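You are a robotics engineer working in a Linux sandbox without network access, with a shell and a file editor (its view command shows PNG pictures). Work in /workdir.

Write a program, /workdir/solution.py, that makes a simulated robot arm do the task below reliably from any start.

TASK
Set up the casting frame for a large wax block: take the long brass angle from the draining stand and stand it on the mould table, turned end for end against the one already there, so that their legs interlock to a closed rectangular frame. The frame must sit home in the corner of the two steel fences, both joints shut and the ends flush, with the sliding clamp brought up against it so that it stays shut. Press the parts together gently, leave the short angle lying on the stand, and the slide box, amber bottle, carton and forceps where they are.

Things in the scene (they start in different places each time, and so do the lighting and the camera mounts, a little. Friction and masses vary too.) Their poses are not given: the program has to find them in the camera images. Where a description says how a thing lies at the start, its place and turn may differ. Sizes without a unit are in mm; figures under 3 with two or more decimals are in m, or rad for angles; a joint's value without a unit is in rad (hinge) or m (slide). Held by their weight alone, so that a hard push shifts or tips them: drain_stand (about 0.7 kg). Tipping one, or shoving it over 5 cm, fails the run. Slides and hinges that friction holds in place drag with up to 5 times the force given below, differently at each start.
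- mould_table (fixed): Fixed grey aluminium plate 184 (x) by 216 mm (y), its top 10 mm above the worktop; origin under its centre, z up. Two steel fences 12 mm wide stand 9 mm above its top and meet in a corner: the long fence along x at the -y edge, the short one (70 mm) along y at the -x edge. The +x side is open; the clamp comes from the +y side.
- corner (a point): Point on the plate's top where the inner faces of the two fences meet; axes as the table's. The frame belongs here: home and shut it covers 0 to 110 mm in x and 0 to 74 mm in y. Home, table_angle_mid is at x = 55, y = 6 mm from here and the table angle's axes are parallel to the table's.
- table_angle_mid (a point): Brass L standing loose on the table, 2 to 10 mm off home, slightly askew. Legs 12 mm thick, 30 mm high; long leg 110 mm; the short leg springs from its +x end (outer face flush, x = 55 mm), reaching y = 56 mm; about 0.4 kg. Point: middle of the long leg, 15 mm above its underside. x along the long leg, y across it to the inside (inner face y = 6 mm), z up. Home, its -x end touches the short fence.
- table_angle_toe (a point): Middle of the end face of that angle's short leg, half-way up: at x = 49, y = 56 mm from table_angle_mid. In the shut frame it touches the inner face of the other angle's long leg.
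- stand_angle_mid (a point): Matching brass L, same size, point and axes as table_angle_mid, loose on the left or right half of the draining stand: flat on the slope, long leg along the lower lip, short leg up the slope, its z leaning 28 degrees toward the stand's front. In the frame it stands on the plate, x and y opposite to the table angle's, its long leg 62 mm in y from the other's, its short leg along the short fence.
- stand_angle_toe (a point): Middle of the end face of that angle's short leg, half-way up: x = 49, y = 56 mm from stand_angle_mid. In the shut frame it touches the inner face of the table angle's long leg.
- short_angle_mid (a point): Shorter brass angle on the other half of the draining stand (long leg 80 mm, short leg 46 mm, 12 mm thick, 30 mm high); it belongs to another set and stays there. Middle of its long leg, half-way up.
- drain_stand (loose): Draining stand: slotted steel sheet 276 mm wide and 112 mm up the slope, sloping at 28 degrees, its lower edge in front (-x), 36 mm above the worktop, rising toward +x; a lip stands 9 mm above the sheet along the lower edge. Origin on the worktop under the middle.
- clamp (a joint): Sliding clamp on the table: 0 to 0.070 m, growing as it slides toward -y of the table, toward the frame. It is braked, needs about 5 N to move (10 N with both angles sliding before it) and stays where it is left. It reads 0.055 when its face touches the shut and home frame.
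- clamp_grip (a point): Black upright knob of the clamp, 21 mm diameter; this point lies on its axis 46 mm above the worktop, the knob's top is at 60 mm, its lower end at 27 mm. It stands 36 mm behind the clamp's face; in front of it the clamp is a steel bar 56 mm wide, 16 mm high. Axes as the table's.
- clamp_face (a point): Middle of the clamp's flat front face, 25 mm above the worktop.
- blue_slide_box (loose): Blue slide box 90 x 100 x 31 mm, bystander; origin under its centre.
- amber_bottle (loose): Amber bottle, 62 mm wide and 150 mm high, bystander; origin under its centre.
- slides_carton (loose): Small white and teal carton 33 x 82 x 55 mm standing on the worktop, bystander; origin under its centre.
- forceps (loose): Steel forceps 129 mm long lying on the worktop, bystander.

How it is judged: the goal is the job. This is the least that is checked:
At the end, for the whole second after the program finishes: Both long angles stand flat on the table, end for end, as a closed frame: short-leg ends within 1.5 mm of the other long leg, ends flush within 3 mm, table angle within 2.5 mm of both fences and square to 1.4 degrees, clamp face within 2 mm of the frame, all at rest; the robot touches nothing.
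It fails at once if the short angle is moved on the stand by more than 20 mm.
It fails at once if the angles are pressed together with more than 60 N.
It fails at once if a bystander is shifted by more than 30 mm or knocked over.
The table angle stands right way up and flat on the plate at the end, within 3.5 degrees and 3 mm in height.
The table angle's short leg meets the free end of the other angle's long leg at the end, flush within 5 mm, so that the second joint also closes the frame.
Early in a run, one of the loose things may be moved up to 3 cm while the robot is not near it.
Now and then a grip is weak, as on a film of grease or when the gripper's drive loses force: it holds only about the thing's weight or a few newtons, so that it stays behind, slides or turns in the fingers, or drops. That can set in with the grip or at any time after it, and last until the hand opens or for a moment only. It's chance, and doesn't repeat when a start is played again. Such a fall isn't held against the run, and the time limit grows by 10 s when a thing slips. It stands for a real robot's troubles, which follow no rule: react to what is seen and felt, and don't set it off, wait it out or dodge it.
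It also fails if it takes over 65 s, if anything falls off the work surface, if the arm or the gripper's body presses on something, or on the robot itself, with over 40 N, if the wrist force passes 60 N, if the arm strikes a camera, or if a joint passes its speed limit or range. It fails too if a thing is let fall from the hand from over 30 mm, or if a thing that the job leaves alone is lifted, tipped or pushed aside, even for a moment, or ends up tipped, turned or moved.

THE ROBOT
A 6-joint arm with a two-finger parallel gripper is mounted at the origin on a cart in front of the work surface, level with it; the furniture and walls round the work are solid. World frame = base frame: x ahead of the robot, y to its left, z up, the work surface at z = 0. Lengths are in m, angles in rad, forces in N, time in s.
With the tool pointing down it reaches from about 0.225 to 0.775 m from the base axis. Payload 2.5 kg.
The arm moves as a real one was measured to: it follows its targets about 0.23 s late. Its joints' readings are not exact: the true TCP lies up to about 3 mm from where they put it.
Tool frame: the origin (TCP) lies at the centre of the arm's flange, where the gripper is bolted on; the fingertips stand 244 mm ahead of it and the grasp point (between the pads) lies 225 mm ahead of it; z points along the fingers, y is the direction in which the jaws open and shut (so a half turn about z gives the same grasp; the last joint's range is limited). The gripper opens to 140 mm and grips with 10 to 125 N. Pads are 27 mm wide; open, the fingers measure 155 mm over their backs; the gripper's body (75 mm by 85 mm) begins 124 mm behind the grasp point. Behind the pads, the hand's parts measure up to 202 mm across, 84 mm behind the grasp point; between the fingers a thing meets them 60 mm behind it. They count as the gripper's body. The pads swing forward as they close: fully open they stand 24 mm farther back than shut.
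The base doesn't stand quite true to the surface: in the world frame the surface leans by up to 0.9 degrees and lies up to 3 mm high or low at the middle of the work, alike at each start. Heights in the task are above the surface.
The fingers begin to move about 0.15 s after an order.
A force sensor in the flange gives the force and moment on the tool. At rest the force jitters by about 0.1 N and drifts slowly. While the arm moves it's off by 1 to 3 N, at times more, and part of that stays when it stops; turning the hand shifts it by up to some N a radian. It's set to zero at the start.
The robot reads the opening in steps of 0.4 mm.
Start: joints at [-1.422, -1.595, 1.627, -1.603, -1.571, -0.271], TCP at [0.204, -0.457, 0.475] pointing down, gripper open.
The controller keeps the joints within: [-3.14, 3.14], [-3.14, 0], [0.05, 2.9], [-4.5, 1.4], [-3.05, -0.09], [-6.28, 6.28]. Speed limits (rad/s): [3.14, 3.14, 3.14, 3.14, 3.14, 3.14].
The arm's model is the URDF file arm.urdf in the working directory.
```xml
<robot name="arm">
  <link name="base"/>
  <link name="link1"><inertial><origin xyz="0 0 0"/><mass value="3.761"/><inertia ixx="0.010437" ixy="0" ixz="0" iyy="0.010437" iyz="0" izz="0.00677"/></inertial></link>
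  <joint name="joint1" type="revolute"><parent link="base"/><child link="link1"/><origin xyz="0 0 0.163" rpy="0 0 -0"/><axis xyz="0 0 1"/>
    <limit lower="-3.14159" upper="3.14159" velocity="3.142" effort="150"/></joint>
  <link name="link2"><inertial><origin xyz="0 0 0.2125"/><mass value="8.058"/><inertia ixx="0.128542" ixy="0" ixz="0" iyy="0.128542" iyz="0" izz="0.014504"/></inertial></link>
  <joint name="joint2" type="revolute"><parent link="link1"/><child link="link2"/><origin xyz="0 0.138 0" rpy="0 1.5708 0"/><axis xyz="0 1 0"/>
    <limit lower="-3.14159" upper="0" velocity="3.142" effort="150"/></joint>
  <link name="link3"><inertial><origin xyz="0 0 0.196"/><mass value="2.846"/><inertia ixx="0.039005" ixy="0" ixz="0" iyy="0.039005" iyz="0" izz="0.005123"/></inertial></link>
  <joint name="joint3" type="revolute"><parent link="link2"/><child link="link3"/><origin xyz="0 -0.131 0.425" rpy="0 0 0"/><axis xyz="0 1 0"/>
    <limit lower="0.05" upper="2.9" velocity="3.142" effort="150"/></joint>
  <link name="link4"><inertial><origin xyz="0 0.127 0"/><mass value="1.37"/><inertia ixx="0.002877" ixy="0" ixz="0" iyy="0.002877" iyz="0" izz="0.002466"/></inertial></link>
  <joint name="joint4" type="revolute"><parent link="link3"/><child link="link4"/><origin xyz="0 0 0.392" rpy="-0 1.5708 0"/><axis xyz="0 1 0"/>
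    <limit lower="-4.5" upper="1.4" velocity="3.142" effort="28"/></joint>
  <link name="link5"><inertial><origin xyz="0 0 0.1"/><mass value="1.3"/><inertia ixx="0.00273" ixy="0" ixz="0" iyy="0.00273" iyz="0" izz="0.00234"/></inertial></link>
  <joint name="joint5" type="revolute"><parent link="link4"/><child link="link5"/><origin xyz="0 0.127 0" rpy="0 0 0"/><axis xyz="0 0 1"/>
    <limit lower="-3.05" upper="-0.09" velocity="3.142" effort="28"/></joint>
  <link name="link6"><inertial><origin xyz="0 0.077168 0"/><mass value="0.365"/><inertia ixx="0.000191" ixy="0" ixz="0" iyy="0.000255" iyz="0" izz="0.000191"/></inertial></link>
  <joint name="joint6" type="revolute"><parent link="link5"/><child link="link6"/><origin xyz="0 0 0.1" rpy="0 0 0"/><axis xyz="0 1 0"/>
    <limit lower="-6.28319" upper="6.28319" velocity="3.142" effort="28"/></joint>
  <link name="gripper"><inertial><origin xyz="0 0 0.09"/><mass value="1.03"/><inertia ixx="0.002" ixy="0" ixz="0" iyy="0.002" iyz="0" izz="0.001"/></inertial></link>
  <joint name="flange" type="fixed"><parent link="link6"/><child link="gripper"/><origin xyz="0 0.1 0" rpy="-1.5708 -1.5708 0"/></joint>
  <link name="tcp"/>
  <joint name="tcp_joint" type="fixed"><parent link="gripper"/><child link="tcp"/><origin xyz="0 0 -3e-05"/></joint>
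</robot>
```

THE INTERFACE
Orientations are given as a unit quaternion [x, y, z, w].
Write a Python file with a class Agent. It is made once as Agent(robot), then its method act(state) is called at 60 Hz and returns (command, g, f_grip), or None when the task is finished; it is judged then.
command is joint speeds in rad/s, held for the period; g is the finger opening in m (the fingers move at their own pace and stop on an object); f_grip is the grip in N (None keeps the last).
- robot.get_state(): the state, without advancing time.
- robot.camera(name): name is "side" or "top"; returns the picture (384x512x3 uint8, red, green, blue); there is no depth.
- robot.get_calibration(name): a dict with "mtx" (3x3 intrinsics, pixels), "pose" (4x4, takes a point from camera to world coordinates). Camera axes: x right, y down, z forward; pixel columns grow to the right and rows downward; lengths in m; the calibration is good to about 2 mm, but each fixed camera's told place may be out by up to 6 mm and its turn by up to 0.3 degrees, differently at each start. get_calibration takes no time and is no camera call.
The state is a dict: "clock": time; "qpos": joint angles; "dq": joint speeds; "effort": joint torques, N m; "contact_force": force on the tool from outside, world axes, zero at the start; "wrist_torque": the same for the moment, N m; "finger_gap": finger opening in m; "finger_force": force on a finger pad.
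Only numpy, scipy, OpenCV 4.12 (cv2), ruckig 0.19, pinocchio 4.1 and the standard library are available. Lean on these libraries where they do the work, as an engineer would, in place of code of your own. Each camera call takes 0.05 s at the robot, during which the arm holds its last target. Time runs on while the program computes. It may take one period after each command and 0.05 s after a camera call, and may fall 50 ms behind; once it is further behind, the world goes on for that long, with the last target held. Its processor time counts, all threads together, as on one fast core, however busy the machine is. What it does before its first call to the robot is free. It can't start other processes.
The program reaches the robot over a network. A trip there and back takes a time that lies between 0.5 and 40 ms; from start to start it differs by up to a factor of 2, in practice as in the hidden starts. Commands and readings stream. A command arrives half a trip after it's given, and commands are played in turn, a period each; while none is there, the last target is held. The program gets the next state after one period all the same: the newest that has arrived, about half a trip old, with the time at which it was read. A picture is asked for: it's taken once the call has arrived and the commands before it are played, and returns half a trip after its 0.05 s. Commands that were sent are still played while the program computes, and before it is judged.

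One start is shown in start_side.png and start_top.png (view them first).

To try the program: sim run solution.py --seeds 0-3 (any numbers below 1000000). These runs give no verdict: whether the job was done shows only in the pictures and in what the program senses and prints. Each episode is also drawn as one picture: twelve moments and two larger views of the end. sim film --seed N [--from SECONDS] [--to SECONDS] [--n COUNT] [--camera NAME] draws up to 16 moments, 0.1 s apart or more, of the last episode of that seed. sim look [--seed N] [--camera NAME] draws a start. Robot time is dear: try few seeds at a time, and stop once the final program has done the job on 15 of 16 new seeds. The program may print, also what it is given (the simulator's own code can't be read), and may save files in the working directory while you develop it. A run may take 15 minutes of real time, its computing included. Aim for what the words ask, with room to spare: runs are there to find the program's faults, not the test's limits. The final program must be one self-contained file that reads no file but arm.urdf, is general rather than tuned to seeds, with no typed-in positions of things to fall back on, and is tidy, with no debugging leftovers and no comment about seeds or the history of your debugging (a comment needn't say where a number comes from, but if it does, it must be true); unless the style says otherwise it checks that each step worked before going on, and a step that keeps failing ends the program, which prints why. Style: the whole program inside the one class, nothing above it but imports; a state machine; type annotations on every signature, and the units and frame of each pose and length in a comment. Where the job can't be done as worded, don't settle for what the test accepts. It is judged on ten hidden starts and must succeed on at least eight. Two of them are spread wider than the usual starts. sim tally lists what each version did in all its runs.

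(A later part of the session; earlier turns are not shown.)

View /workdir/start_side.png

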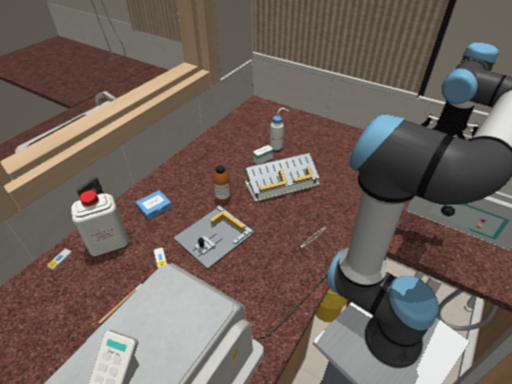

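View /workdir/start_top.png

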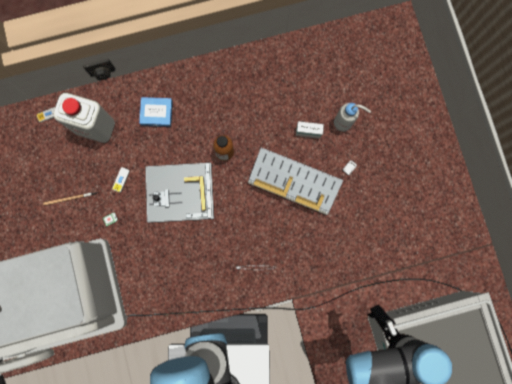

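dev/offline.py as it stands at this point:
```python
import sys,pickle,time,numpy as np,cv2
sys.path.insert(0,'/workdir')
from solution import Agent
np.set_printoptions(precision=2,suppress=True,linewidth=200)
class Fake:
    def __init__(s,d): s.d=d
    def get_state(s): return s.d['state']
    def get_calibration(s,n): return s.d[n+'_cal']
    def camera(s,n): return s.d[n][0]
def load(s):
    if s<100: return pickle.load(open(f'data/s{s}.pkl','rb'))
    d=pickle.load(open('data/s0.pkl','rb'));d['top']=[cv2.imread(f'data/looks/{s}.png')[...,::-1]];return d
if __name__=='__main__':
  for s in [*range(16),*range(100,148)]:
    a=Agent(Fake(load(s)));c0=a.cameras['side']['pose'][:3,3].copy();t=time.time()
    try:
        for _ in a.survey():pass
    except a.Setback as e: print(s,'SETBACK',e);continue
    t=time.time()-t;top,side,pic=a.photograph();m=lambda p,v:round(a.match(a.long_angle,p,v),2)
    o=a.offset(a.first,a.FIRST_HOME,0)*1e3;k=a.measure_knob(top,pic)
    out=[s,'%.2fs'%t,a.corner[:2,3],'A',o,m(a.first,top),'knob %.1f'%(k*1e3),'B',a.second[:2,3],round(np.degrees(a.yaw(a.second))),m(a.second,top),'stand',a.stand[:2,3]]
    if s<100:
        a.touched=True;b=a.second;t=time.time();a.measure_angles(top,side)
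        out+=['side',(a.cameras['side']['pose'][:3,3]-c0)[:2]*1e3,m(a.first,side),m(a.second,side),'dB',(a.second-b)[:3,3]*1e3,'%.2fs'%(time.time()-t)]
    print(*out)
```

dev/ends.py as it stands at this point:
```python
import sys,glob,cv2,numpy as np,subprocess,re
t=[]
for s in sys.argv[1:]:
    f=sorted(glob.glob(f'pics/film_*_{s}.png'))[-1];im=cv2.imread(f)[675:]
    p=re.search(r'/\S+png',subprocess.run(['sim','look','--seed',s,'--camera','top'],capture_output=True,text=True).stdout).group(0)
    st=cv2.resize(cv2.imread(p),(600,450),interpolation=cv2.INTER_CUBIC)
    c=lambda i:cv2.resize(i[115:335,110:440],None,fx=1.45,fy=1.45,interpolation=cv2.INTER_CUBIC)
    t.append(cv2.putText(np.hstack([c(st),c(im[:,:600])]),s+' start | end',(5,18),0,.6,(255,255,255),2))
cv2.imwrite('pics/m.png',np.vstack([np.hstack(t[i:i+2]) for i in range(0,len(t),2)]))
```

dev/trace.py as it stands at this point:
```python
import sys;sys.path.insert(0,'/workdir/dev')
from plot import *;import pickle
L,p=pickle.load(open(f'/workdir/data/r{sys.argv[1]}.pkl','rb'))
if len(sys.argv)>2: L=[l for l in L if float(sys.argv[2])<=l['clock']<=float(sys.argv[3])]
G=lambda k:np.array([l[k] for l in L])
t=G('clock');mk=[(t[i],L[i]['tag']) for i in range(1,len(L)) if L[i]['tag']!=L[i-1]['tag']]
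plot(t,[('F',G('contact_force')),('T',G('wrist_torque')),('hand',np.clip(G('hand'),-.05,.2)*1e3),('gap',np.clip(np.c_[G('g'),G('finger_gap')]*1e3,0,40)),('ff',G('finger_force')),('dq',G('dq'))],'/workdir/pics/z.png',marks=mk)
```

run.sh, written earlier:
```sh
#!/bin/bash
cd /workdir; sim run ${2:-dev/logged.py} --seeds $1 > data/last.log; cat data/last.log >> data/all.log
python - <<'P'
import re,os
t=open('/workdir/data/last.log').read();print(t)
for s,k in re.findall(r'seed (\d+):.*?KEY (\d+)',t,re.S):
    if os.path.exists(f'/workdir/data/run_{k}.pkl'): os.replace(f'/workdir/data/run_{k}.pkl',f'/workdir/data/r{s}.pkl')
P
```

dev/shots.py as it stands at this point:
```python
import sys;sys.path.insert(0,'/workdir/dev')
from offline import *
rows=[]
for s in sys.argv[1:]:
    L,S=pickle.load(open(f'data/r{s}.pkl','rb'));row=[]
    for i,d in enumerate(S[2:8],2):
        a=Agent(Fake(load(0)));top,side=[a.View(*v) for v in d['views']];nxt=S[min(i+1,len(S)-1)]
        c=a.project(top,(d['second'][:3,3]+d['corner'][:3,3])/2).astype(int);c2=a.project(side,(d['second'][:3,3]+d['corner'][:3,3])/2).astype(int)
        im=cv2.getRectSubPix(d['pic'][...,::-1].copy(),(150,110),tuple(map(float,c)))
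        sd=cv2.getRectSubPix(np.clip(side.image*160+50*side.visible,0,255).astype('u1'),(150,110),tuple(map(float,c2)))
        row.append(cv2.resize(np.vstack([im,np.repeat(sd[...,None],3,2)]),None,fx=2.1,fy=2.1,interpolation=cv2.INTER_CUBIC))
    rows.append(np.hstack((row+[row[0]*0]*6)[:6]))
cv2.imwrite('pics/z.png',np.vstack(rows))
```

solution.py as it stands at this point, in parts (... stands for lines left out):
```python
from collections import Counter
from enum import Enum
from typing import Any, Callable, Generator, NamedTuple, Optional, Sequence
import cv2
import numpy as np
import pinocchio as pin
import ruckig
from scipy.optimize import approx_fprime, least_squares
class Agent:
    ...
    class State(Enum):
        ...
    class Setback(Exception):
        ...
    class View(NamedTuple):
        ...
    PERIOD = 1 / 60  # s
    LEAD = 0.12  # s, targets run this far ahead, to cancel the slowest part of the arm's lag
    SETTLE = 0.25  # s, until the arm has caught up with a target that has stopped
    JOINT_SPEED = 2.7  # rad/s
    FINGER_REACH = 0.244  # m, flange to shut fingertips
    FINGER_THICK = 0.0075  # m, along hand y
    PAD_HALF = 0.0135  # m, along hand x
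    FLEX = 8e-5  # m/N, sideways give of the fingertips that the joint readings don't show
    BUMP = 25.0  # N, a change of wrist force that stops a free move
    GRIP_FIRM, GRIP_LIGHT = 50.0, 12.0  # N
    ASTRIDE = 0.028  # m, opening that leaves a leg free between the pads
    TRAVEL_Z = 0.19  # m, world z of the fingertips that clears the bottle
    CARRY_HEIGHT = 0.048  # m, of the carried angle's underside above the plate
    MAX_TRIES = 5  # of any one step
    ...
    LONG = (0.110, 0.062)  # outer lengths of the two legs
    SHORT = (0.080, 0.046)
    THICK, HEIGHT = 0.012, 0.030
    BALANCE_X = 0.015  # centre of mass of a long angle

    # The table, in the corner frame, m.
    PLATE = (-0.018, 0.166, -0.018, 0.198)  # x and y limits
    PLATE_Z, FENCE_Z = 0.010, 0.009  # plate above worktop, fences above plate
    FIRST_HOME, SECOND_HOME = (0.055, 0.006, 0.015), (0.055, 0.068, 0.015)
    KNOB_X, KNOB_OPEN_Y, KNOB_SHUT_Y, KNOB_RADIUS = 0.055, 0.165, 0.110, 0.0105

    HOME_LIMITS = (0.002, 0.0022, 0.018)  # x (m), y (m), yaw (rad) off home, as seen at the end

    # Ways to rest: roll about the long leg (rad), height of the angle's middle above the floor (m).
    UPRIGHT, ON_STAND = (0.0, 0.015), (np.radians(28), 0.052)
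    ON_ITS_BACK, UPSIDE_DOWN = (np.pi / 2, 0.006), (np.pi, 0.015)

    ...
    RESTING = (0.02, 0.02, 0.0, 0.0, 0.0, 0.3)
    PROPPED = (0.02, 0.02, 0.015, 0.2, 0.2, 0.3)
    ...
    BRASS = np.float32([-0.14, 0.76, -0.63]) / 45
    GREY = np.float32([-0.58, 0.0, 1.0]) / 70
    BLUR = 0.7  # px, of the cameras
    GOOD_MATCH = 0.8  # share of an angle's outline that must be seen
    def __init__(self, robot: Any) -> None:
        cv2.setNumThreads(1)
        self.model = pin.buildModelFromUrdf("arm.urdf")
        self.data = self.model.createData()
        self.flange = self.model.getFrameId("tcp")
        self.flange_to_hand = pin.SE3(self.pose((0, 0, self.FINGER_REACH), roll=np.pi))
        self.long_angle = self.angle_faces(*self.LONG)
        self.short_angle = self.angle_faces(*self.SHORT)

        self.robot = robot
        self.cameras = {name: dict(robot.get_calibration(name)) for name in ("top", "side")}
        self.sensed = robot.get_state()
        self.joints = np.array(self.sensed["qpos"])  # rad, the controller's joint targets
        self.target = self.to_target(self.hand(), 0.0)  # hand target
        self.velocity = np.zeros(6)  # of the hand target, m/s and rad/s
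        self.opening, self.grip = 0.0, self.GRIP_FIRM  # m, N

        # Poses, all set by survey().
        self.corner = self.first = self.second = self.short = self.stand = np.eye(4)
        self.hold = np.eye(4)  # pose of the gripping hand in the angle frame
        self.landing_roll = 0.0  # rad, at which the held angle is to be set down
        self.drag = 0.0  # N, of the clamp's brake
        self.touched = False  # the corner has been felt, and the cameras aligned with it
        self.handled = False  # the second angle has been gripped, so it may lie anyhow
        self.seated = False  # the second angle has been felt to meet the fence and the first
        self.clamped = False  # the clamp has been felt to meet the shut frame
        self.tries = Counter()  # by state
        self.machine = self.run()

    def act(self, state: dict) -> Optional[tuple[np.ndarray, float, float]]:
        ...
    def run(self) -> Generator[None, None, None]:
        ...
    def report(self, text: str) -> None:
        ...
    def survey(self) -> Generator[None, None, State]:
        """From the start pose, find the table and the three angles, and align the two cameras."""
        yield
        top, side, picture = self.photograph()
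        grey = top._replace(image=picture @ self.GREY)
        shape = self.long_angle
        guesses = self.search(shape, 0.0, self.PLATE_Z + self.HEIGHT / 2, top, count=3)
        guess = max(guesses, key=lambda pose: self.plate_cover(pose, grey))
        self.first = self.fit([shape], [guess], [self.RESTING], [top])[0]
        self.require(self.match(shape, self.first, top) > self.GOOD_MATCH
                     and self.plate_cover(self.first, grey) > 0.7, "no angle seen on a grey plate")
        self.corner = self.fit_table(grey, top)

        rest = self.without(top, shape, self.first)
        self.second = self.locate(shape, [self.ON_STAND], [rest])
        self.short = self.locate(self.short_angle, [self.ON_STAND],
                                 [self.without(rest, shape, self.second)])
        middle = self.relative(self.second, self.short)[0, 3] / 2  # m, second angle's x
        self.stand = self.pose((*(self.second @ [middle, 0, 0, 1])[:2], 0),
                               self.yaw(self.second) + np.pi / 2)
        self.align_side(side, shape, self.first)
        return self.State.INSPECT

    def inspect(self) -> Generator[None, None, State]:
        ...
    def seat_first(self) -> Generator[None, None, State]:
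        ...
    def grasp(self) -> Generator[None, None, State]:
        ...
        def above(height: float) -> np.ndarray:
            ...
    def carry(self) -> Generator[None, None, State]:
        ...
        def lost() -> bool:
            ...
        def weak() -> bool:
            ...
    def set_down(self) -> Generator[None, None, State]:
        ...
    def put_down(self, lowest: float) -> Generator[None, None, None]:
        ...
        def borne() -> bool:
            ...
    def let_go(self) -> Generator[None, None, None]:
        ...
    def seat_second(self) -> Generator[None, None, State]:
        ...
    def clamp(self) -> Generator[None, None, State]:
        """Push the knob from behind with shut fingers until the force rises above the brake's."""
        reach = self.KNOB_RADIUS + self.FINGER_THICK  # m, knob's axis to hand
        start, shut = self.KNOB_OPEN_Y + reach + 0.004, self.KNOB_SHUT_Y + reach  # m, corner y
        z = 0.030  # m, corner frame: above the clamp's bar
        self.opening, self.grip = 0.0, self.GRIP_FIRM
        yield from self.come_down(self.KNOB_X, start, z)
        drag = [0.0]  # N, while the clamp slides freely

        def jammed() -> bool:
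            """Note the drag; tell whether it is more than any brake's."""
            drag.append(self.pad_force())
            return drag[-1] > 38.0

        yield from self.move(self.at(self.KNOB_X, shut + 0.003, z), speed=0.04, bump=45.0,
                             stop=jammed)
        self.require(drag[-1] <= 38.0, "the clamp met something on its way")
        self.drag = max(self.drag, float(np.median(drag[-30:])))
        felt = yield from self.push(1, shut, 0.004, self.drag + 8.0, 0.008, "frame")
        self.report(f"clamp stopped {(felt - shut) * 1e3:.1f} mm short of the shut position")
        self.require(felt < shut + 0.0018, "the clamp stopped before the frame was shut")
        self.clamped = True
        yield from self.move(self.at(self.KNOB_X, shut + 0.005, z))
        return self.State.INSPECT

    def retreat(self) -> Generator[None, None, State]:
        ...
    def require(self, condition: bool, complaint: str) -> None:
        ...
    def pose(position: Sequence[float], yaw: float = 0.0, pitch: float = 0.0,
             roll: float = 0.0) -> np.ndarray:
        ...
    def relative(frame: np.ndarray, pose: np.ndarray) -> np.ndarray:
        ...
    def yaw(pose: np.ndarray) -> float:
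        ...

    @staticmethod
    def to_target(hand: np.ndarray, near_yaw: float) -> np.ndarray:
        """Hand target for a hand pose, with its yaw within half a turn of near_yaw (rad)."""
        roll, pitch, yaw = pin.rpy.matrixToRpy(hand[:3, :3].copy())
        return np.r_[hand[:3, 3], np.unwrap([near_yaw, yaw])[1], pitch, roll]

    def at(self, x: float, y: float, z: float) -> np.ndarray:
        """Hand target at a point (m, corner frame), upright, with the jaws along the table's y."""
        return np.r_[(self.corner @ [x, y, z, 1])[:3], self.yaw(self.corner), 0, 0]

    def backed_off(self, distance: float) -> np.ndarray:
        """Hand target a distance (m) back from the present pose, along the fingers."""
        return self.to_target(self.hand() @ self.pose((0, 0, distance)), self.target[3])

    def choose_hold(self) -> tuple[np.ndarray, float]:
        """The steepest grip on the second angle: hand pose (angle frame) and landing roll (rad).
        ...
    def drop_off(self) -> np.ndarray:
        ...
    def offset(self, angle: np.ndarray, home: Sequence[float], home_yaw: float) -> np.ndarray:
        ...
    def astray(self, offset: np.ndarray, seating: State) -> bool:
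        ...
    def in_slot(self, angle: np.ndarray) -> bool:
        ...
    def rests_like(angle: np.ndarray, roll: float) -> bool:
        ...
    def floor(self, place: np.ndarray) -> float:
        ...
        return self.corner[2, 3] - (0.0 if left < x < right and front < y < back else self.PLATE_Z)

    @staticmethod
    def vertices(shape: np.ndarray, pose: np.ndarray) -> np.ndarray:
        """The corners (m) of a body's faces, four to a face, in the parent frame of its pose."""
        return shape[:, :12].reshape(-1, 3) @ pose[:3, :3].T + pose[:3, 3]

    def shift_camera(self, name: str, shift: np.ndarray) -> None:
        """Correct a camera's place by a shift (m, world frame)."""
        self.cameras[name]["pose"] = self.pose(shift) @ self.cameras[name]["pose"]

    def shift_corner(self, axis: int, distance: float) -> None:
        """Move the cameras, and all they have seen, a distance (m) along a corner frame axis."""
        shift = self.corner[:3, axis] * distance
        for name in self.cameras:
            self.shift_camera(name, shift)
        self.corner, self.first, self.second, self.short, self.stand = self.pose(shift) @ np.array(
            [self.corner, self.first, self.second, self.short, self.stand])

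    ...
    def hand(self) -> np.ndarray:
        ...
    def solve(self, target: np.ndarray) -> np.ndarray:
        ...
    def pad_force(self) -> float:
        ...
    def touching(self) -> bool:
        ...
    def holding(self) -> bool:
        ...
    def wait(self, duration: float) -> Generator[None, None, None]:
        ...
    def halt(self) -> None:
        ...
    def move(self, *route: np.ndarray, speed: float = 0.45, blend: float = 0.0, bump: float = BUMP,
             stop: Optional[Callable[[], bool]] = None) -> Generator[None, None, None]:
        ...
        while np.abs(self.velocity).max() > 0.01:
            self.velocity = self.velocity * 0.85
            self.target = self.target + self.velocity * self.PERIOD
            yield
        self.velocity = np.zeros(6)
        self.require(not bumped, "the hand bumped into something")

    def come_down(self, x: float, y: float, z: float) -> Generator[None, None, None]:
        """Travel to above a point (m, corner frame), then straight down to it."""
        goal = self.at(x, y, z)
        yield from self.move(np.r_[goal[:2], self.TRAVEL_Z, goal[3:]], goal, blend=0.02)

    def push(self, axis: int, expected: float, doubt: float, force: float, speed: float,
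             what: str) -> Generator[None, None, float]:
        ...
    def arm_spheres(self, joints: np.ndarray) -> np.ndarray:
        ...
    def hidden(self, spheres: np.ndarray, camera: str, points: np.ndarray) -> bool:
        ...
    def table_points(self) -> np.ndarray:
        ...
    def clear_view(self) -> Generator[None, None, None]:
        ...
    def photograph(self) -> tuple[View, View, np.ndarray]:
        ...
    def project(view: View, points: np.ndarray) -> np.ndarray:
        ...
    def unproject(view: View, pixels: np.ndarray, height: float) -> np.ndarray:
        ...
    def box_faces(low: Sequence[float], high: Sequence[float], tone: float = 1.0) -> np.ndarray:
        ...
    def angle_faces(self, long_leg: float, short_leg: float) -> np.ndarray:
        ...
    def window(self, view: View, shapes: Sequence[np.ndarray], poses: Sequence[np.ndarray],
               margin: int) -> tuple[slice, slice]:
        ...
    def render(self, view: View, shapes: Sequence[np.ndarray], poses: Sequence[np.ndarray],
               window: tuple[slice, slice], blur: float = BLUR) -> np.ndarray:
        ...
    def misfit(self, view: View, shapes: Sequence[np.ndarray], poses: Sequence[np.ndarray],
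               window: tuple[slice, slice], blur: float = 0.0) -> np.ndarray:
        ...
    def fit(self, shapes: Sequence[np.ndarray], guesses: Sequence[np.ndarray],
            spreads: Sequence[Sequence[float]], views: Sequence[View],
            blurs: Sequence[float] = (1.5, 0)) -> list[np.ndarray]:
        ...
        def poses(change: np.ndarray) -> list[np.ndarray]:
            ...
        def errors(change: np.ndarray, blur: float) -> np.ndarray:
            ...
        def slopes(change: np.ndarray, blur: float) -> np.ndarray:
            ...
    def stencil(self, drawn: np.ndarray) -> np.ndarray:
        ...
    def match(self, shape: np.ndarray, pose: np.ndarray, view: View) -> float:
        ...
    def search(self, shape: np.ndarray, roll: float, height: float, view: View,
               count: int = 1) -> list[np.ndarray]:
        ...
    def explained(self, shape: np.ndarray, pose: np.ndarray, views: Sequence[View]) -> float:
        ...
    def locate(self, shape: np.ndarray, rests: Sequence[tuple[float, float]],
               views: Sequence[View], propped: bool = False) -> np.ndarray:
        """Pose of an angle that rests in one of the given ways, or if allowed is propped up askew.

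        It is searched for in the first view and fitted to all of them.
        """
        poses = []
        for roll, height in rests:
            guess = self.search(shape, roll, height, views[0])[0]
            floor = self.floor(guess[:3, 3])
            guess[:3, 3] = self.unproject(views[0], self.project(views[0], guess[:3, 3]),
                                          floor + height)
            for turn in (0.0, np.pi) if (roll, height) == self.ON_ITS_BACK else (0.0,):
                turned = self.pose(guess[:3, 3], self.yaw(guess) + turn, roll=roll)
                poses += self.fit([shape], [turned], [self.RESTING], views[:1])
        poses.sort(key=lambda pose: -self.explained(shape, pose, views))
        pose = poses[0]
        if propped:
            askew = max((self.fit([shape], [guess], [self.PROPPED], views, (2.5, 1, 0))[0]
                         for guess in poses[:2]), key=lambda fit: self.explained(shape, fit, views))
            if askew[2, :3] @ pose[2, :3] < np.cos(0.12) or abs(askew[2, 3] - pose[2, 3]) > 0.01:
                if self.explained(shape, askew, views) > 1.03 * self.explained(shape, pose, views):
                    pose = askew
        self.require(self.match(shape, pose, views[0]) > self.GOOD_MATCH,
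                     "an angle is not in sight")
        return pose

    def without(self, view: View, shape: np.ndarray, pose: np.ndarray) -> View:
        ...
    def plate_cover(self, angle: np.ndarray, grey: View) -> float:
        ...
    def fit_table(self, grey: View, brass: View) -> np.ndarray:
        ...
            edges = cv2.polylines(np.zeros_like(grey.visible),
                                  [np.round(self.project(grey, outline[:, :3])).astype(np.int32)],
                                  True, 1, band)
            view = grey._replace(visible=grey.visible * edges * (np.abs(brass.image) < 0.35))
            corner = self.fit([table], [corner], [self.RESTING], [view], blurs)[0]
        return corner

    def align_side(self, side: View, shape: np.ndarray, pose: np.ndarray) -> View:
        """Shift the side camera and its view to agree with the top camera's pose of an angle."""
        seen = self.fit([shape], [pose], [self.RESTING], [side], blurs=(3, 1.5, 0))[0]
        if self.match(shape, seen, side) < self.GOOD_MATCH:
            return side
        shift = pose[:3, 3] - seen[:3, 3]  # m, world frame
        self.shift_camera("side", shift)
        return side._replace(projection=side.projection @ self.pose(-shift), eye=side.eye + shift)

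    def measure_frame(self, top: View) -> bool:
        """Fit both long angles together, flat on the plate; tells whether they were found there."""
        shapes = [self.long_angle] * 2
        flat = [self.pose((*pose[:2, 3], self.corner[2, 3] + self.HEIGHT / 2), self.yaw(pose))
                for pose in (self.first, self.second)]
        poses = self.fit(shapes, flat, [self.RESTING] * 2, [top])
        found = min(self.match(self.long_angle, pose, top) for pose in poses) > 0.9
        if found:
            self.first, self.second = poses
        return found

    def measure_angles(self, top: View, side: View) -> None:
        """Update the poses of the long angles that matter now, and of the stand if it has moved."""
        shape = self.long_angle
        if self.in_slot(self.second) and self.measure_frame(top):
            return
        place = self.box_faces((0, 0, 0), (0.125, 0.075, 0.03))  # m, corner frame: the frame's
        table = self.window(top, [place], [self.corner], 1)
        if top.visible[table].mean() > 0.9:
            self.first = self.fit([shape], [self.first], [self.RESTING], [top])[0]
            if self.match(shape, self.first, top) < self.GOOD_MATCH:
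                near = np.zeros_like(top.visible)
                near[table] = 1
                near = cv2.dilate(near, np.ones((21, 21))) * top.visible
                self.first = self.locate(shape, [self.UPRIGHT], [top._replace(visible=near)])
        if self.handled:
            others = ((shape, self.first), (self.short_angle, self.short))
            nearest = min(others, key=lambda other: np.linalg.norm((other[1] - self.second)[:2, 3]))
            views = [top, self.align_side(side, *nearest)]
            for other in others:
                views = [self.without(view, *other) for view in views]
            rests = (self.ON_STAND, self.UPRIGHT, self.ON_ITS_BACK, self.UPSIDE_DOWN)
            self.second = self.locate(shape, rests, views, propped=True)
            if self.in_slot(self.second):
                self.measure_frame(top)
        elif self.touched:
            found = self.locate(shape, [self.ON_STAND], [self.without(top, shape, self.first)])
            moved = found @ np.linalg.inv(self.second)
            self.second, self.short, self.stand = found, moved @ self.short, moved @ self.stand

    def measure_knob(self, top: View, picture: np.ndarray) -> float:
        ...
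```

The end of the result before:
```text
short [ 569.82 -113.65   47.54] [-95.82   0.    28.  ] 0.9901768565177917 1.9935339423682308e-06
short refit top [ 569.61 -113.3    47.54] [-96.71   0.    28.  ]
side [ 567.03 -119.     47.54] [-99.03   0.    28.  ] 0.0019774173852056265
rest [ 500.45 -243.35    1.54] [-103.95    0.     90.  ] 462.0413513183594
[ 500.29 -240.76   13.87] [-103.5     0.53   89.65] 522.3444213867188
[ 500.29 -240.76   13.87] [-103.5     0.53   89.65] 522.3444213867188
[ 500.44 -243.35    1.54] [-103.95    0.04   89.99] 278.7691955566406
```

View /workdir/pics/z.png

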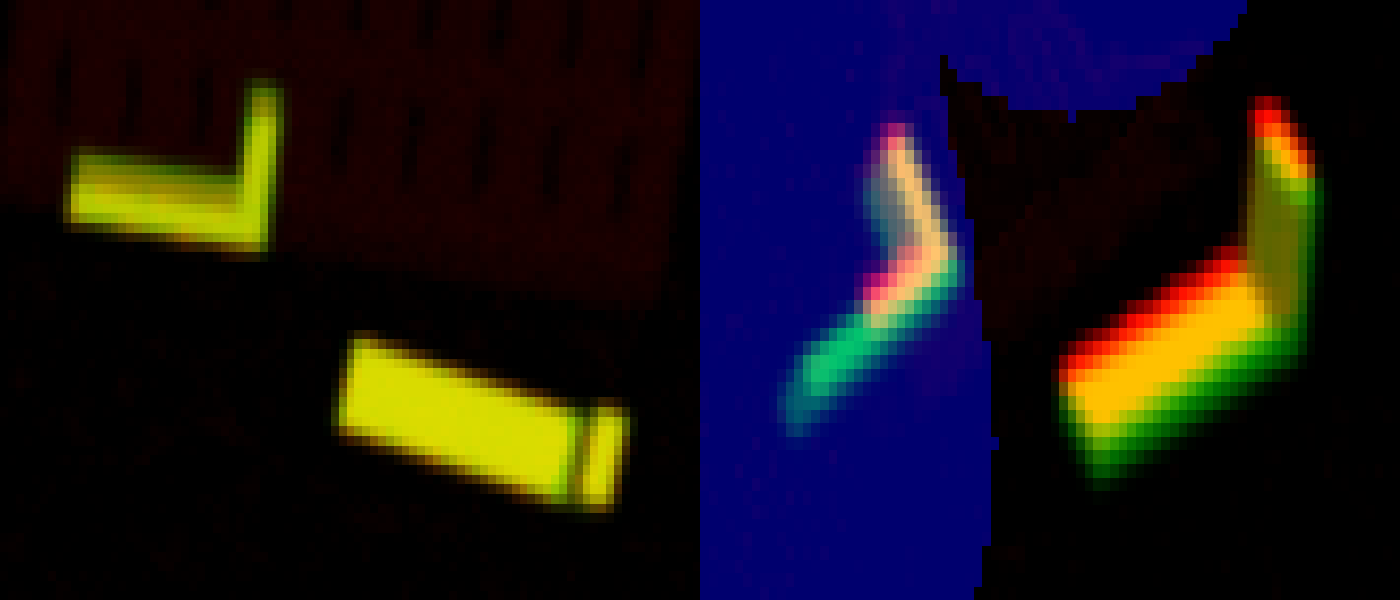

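```bash
cd /workdir; cp solution.py dev/v2.py; python - <<'E'
s=open('solution.py').read()
def rep(a,b,n=1):
    global s
    assert s.count(a)==n,(a,s.count(a))
    s=s.replace(a,b)
def sect(a,b,new): rep(s[s.index(a):s.index(b)],new)
rep("find the table and the three angles, and align the two cameras.","find the table and the three angles, and compare the two cameras.")
rep('''        self.align_side(side, shape, self.first)
''','''
        for shape, pose in ((shape, self.first), (shape, self.second),
                            (self.short_angle, self.short)):
            seen = self.fit([shape], [pose], [self.RESTING], [side], blurs=(3, 1.5, 0))[0]
            if self.match(shape, seen, side) > self.GOOD_MATCH:
                self.side_shifts.append((pose[:3, 3], pose[:3, 3] - seen[:3, 3]))
''')
rep('''        self.hold = np.eye(4)''','''        # Places, and the shift that makes the side camera agree with the top one there (m, world).
        self.side_shifts = []
        self.hold = np.eye(4)''')
sect("    def align_side","    def measure_frame",'''    def aligned(self, side: View, place: np.ndarray) -> View:
        """The side view, shifted to agree with the top view near a place (m, world frame)."""
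        _, shift = min(self.side_shifts, key=lambda known: np.linalg.norm(known[0] - place),
                       default=(place, np.zeros(3)))
        return side._replace(projection=side.projection @ self.pose(-shift), eye=side.eye + shift)

''')
sect("            others = ((shape","            rests = (",'''            views = [self.without(self.without(view, shape, self.first), self.short_angle, self.short)
                     for view in (top, self.aligned(side, self.second[:3, 3]))]
''')
rep('''            views = [self.without(self.without(view, shape, self.first), self.short_angle, self.short)
                     for view in (top, self.aligned(side, self.second[:3, 3]))]
''','''            views = [top, self.aligned(side, self.second[:3, 3])]
            for other in ((shape, self.first), (self.short_angle, self.short)):
                views = [self.without(view, *other) for view in views]
''')
sect("    def shift_camera","    def shift_corner","")
rep('''        for name in self.cameras:
            self.shift_camera(name, shift)
''','''        for camera in self.cameras.values():
            camera["pose"] = self.pose(shift) @ camera["pose"]
''')
rep('''            if askew[2, :3] @ pose[2, :3] < np.cos(0.12) or abs(askew[2, 3] - pose[2, 3]) > 0.01:
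                if self.explained(shape, askew, views) > 1.03 * self.explained(shape, pose, views):
                    pose = askew
''','''            tilted = askew[2, :3] @ pose[2, :3] < np.cos(0.12)  # rad
            raised = abs(askew[2, 3] - pose[2, 3]) > 0.014  # m
            better = self.explained(shape, askew, views) > 1.03 * self.explained(shape, pose, views)
            if better and (tilted or raised):
                pose = askew
''')
open('solution.py','w').write(s)
E
awk 'length>100{print FNR": "$0}' solution.py; export OMP_NUM_THREADS=1; python - <<'E'
import sys;sys.path.insert(0,'dev')
from offline import *
# replay saved looks at fallen angles through the new code
for s,idx in((12,(3,4)),(14,(3,)),(9,(3,4)),(10,(3,)),(11,(3,))):
    L,S=pickle.load(open(f'data/r{s}.pkl','rb'))
    for i in idx:
        D=load(s);a=Agent(Fake(D))
        for _ in a.survey():pass
        d=S[i];sh=d['cameras']['top']['pose'][:3,3]-D['top_cal']['pose'][:3,3]
        for k in('corner','first','second','stand','touched','handled','sensed','short'):setattr(a,k,d[k])
        top,side=[a.View(*v) for v in d['views']];P=a.pose(sh)@D['side_cal']['pose']
        side=side._replace(projection=D['side_cal']['mtx']@np.linalg.inv(P)[:3],eye=P[:3,3])
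        n=a.aligned(side,a.second[:3,3]);a.measure_angles(top,side);q=a.fit([a.long_angle],[a.second],[a.PROPPED],[a.without(v,a.long_angle,a.first) for v in(top,n)])[0]
        print(s,i,len(a.side_shifts),a.second[:3,3]*1e3,np.degrees(a.to_target(a.second,0)[3:]),'free fit dz %.1f'%((q-a.second)[2,3]*1e3))
E
echo '[[0.14,0.0145,0.3]]' > dev/plan.json; dev/run.sh 100 dev/dropper.py | grep -vE "push|inspect"
```

```text
12 3 3 [ 500.45 -243.35    1.54] [-103.95    0.     90.  ] free fit dz -0.1
12 4 3 [601.53 278.91  20.54] [167.88  -0.     0.  ] free fit dz 0.8
14 3 3 [ 572.59 -185.     47.45] [-84.58   0.    28.  ] free fit dz -0.4
9 3 3 [ 493.95 -261.09    3.73] [-134.21    0.     90.  ] free fit dz 3.2
9 4 3 [644.52  28.31  22.73] [-171.59    0.      0.  ] free fit dz -0.6
10 3 3 [ 436.54 -149.51   12.21] [-145.64    0.      0.  ] free fit dz 2.9
11 3 3 [552.27  97.17  21.71] [158.43  -0.     0.  ] free fit dz 5.1
seed 100: ran (47.88 s, 1.32 s of it while the program computed)
  peaks (forces smoothed over 0.04 s; joint_speed as a share of its limit): {'wrist_N': 20.11, 'joint_speed': 0.66}
  printed:
    KEY 22397
      0.0 s  find the table and the angles
      2.5 s  seat the table angle
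     15.7 s  off home (x mm, y mm, mrad): first [-0.3  1.7 -6.4], second away
     15.7 s  grasp the second angle
             B [ 459.2 -224.2   47.8] [-80.3   0.   28. ] match [1.0, 0.77] moved [ 0.1 -0.   0. ]
             first touch gap 14.0 (order 1.9), held 9.6
     19.8 s  carry the second angle
       LOOSEN [0.14, 0.0145, 0.3]
             carry ff 0.0..49.3 gap 0.0..14.4
     23.1 s  setback: the angle slipped out of the fingers
     23.1 s  back away
     25.0 s  off home (x mm, y mm, mrad): first [-0.3  1.7 -7.6], second away
     25.0 s  grasp the second angle
             B [ 342.  -147.7   17.5] [175.9   8.    2.2] match [1.0, 0.67] moved [-16.3 -29.3 -51.6]
             first touch gap 19.9 (order 7.8), held 9.6
     30.0 s  carry the second angle
             carry ff 48.6..49.2 gap 9.6..9.6
     32.7 s  set the second angle down
             landed hand z 12.3
     35.6 s  seat the second angle
     40.0 s  off home (x mm, y mm, mrad): first [-0.4  1.2  0.1], second [ 0.1  0.8 -3.8]
     40.0 s  bring up the clamp
     44.2 s  clamp stopped 0.7 mm short of the shut position
     46.3 s  off home (x mm, y mm, mrad): first [-0.2  1.3  2.6], second [ 0.1  0.8 -3.7]
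     46.3 s  done
seed 100 drawn, picture: /workdir/pics/film_48_100.png
1 run
```

```bash
cd /workdir; md5sum solution.py; sim run solution.py --seeds 2000-2007 | tee data/final2.log | grep -vE "  (find the|inspect the|seat the|carry the|set the|bring up|printed|grasp the)|drawn|second away"; python dev/ends.py $(seq 2000 2007)
```

View /workdir/pics/m.png

```text
5242311b5977e28c4a34ea8d6ab2cd4c  solution.py
seed 2000: ran (45.78 s, 1.34 s of it while the program computed)
  peaks (forces smoothed over 0.04 s; joint_speed as a share of its limit): {'wrist_N': 21.1, 'joint_speed': 0.64}
     21.8 s  setback: the grip went weak, so the angle was put back
     21.8 s  back away
     38.2 s  off home (x mm, y mm, mrad): first [-0.4  0.5 -6.8], second [-0.1  0.6  1.7]
     42.4 s  clamp stopped 0.6 mm short of the shut position
     44.3 s  off home (x mm, y mm, mrad): first [-0.3  0.6 -3.4], second [-0.   0.5 -1. ]
     44.3 s  done
seed 2001: ran (37.78 s, 0.64 s of it while the program computed)
  peaks (forces smoothed over 0.04 s; joint_speed as a share of its limit): {'wrist_N': 19.53, 'joint_speed': 0.6}
     30.1 s  off home (x mm, y mm, mrad): first [-0.2  0.7 -0.1], second [-0.2  0.4 -1.6]
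     34.3 s  clamp stopped 0.3 mm short of the shut position
     36.3 s  off home (x mm, y mm, mrad): first [-0.2  0.7 -0.4], second [-0.2  0.4 -1.4]
     36.3 s  done
seed 2002: ran (37.48 s, 0.62 s of it while the program computed)
  peaks (forces smoothed over 0.04 s; joint_speed as a share of its limit): {'wrist_N': 19.25, 'joint_speed': 0.67}
     29.6 s  off home (x mm, y mm, mrad): first [-0.2  0.6  1.4], second [-0.2  0.   4.8]
     33.9 s  clamp stopped 0.7 mm short of the shut position
     36.0 s  off home (x mm, y mm, mrad): first [-0.1  0.6  2.4], second [-0.2 -0.1  4.8]
     36.0 s  done
seed 2003: ran (38.28 s, 0.57 s of it while the program computed)
  peaks (forces smoothed over 0.04 s; joint_speed as a share of its limit): {'wrist_N': 23.22, 'joint_speed': 0.51}
     30.6 s  off home (x mm, y mm, mrad): first [0.2 0.6 0.7], second [ 0.3  0.3 -0.8]
     34.9 s  clamp stopped 0.5 mm short of the shut position
     36.8 s  off home (x mm, y mm, mrad): first [0.2 0.7 1.2], second [ 0.3  0.2 -0.9]
     36.8 s  done
seed 2004: ran (37.83 s, 0.69 s of it while the program computed)
  peaks (forces smoothed over 0.04 s; joint_speed as a share of its limit): {'wrist_N': 23.75, 'joint_speed': 0.64}
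     30.2 s  off home (x mm, y mm, mrad): first [-1.2  0.7 -7.8], second [-0.4  0.3 -6. ]
     34.4 s  clamp stopped 0.7 mm short of the shut position
     36.4 s  off home (x mm, y mm, mrad): first [-1.1  0.7 -4.7], second [-0.4  0.2 -5.6]
     36.4 s  done
seed 2005: ran (38.27 s, 0.66 s of it while the program computed)
  peaks (forces smoothed over 0.04 s; joint_speed as a share of its limit): {'wrist_N': 22.5, 'joint_speed': 0.59}
     30.5 s  off home (x mm, y mm, mrad): first [-0.   1.   0.1], second [ 0.5  0.4 -3.5]
     34.8 s  clamp stopped 0.4 mm short of the shut position
     36.8 s  off home (x mm, y mm, mrad): first [-0.   1.  -0.3], second [ 0.4  0.1 -2.6]
     36.8 s  done
seed 2006: ran (39.13 s, 0.68 s of it while the program computed)
  peaks (forces smoothed over 0.04 s; joint_speed as a share of its limit): {'wrist_N': 22.98, 'joint_speed': 0.65}
     31.3 s  off home (x mm, y mm, mrad): first [-0.4  1.   0.4], second [ 0.1  0.4 -1.5]
     35.6 s  clamp stopped 0.7 mm short of the shut position
     37.6 s  off home (x mm, y mm, mrad): first [-0.5  1.1 -1.2], second [ 0.1  0.1 -1.7]
     37.6 s  done
seed 2007: stopped at 32.94 s: the arm or the gripper's body pressed on something with over 40 N (gripper body on microtome_c1) (32.94 s, 0.62 s of it while the program computed)
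  peaks (forces smoothed over 0.04 s; joint_speed as a share of its limit): {'wrist_N': 47.01, 'joint_speed': 0.71}
     31.4 s  off home (x mm, y mm, mrad): first [ 0.1  0.8 -1.1], second [ 0.3  0.4 -0.5]
8 run
```

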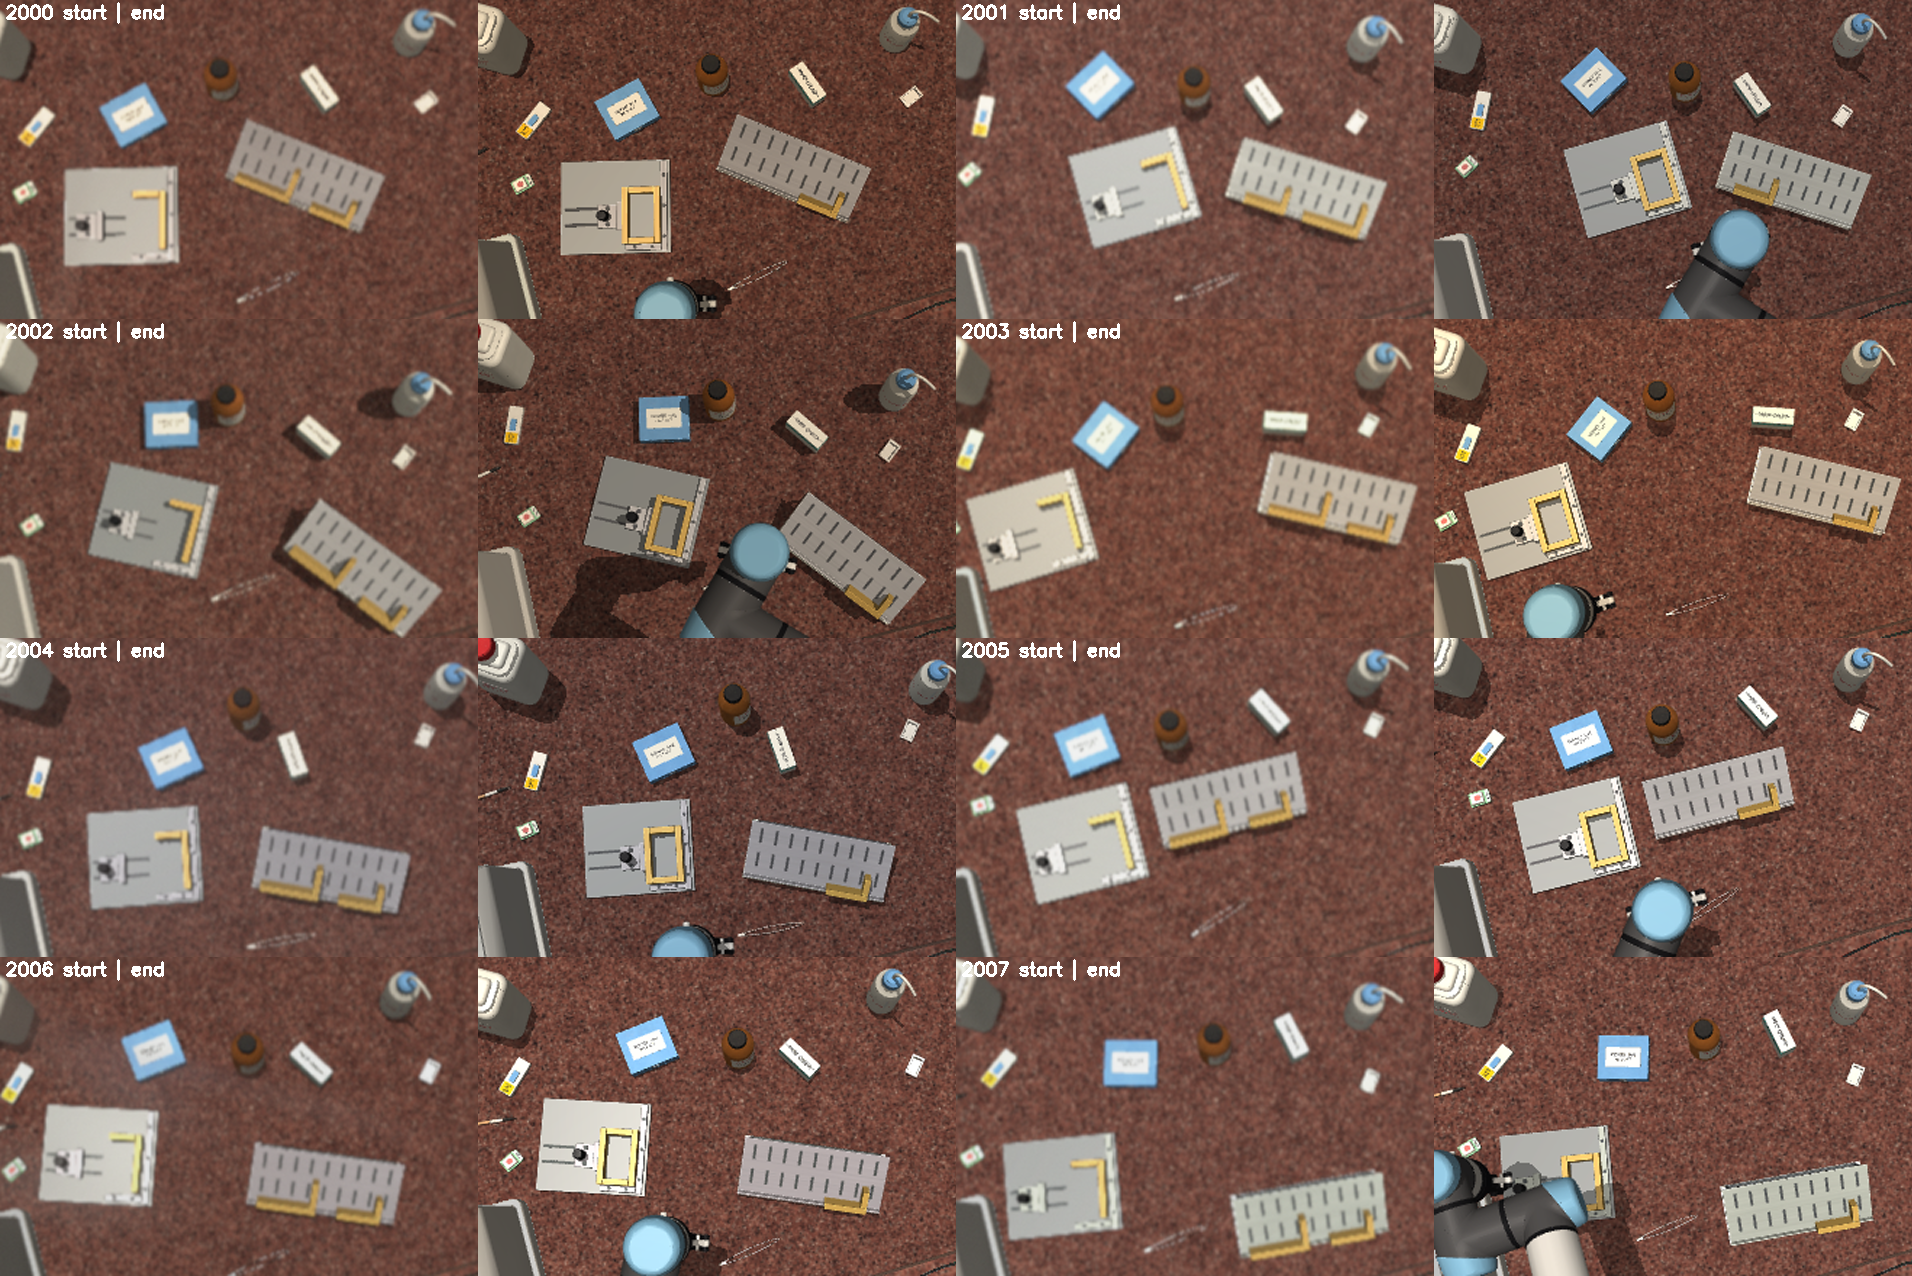

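```bash
cd /workdir; cp solution.py dev/v3.py; python - <<'E'
s=open('solution.py').read()
def rep(a,b,n=1):
    global s
    assert s.count(a)==n,(a,s.count(a))
    s=s.replace(a,b)
def sect(a,b,new): rep(s[s.index(a):s.index(b)],new)
rep("    KNOB_X, KNOB_OPEN_Y, KNOB_SHUT_Y, KNOB_RADIUS = 0.055, 0.165, 0.110, 0.0105\n","    KNOB_X, KNOB_OPEN_Y, KNOB_SHUT_Y, KNOB_TOP_Z = 0.055, 0.165, 0.110, 0.050\n    KNOB_RADIUS = 0.0105\n")
sect('        """Push the knob from behind','        drag = [0.0]','''        """Push the knob from behind with shut fingers until the force rises above the brake's.

        The hand leans toward the frame, which keeps its body over the plate and clear of
        tall equipment beside the table.
        """
        lean = np.radians(20)
        z = 0.032  # m, corner frame: above the clamp's bar
        reach = (self.KNOB_RADIUS + self.FINGER_THICK / np.cos(lean)
                 + (self.KNOB_TOP_Z - z) * np.tan(lean))  # m, corner y from knob's axis to hand
        start, shut = self.KNOB_OPEN_Y + reach + 0.004, self.KNOB_SHUT_Y + reach  # m, corner y
        self.opening, self.grip = 0.0, self.GRIP_FIRM
        yield from self.come_down(self.KNOB_X, start, z, lean)
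''')
rep('''self.at(self.KNOB_X, shut + 0.003, z), speed=0.04, bump=45.0,
                             stop=jammed)''','''self.at(self.KNOB_X, shut + 0.003, z, lean), speed=0.04, bump=45.0,
                             stop=jammed)''')
rep("self.at(self.KNOB_X, shut + 0.005, z))","self.at(self.KNOB_X, shut + 0.005, z, lean))")
sect("    def at(self","    def backed_off",'''    def at(self, x: float, y: float, z: float, lean: float = 0.0) -> np.ndarray:
        """Hand target at a point (m, corner frame), jaws along y, leaning (rad) toward -y."""
        return np.r_[(self.corner @ [x, y, z, 1])[:3], self.yaw(self.corner), 0, lean]

''')
sect("    def come_down","        yield from self.move(np.r_[goal[:2], self.TRAVEL_Z",'''    def come_down(self, x: float, y: float, z: float,
                  lean: float = 0.0) -> Generator[None, None, None]:
        """Travel to above a point (m, corner frame), then straight down, leaning (rad) to -y."""
        goal = self.at(x, y, z, lean)  # hand target
''')
open('solution.py','w').write(s)
E
awk 'length>100{print FNR": "$0}' solution.py; dev/run.sh 2007; python dev/trace.py 2007 29 70; python - <<'E'
import pickle,numpy as np
L,S=pickle.load(open('data/r2007.pkl','rb'));c=S[-1]['corner'];print(c[:3,3],np.degrees(np.arctan2(c[1,0],c[0,0])),(c@[.055,.187,0,1])[:2],(c@[.055,.25,0,1])[:2])
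E
sim film --seed 2007 --from 32 --to 37 --n 4 --camera side
```

View /workdir/pics/z.png

```text
seed 2007: ran (39.41 s, 0.72 s of it while the program computed)
  peaks (forces smoothed over 0.04 s; joint_speed as a share of its limit): {'wrist_N': 26.33, 'joint_speed': 0.71}
  printed:
    KEY 32805
      0.0 s  find the table and the angles
      0.0 s  inspect the work
      2.6 s  seat the table angle
             push plate: -4.0 mm (thr 1.0 N)
             push long fence: -0.1 mm (thr 6.0 N)
             push short fence: 2.4 mm (thr 3.0 N)
             push short fence: 0.2 mm (thr 6.0 N)
     13.6 s  inspect the work
     16.2 s  off home (x mm, y mm, mrad): first [-0.   1.2 -8.5], second away
     16.2 s  grasp the second angle
             B [ 385.6 -183.    48. ] [-79.8   0.   28. ] match [0.99, 0.37] moved [-0. -0.  0.]
             first touch gap 17.2 (order 4.9), held 9.6
     20.4 s  carry the second angle
             carry ff 48.6..49.2 gap 9.6..9.6
     24.1 s  set the second angle down
             landed hand z 10.1
     27.1 s  seat the second angle
             push short fence: 0.2 mm (thr 6.0 N)
             push table angle: 0.3 mm (thr 8.0 N)
     29.7 s  inspect the work
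     31.3 s  off home (x mm, y mm, mrad): first [ 0.1  0.8 -0.3], second [ 0.3  0.3 -0.4]
     31.3 s  bring up the clamp
             push frame: -2.2 mm (thr 18.7 N)
     35.9 s  clamp stopped -2.2 mm short of the shut position
     36.2 s  inspect the work
     37.9 s  off home (x mm, y mm, mrad): first [ 0.1  0.8 -0.3], second [ 0.3  0.5 -1. ]
     37.9 s  done
seed 2007 drawn, picture: /workdir/pics/film_57_2007.png
1 run

[0.43885455 0.12868821 0.00602572] 5.66558182357644 [0.47512486 0.32020444] [0.46890538 0.38289669]
picture: /workdir/pics/part_1_2007.png
```

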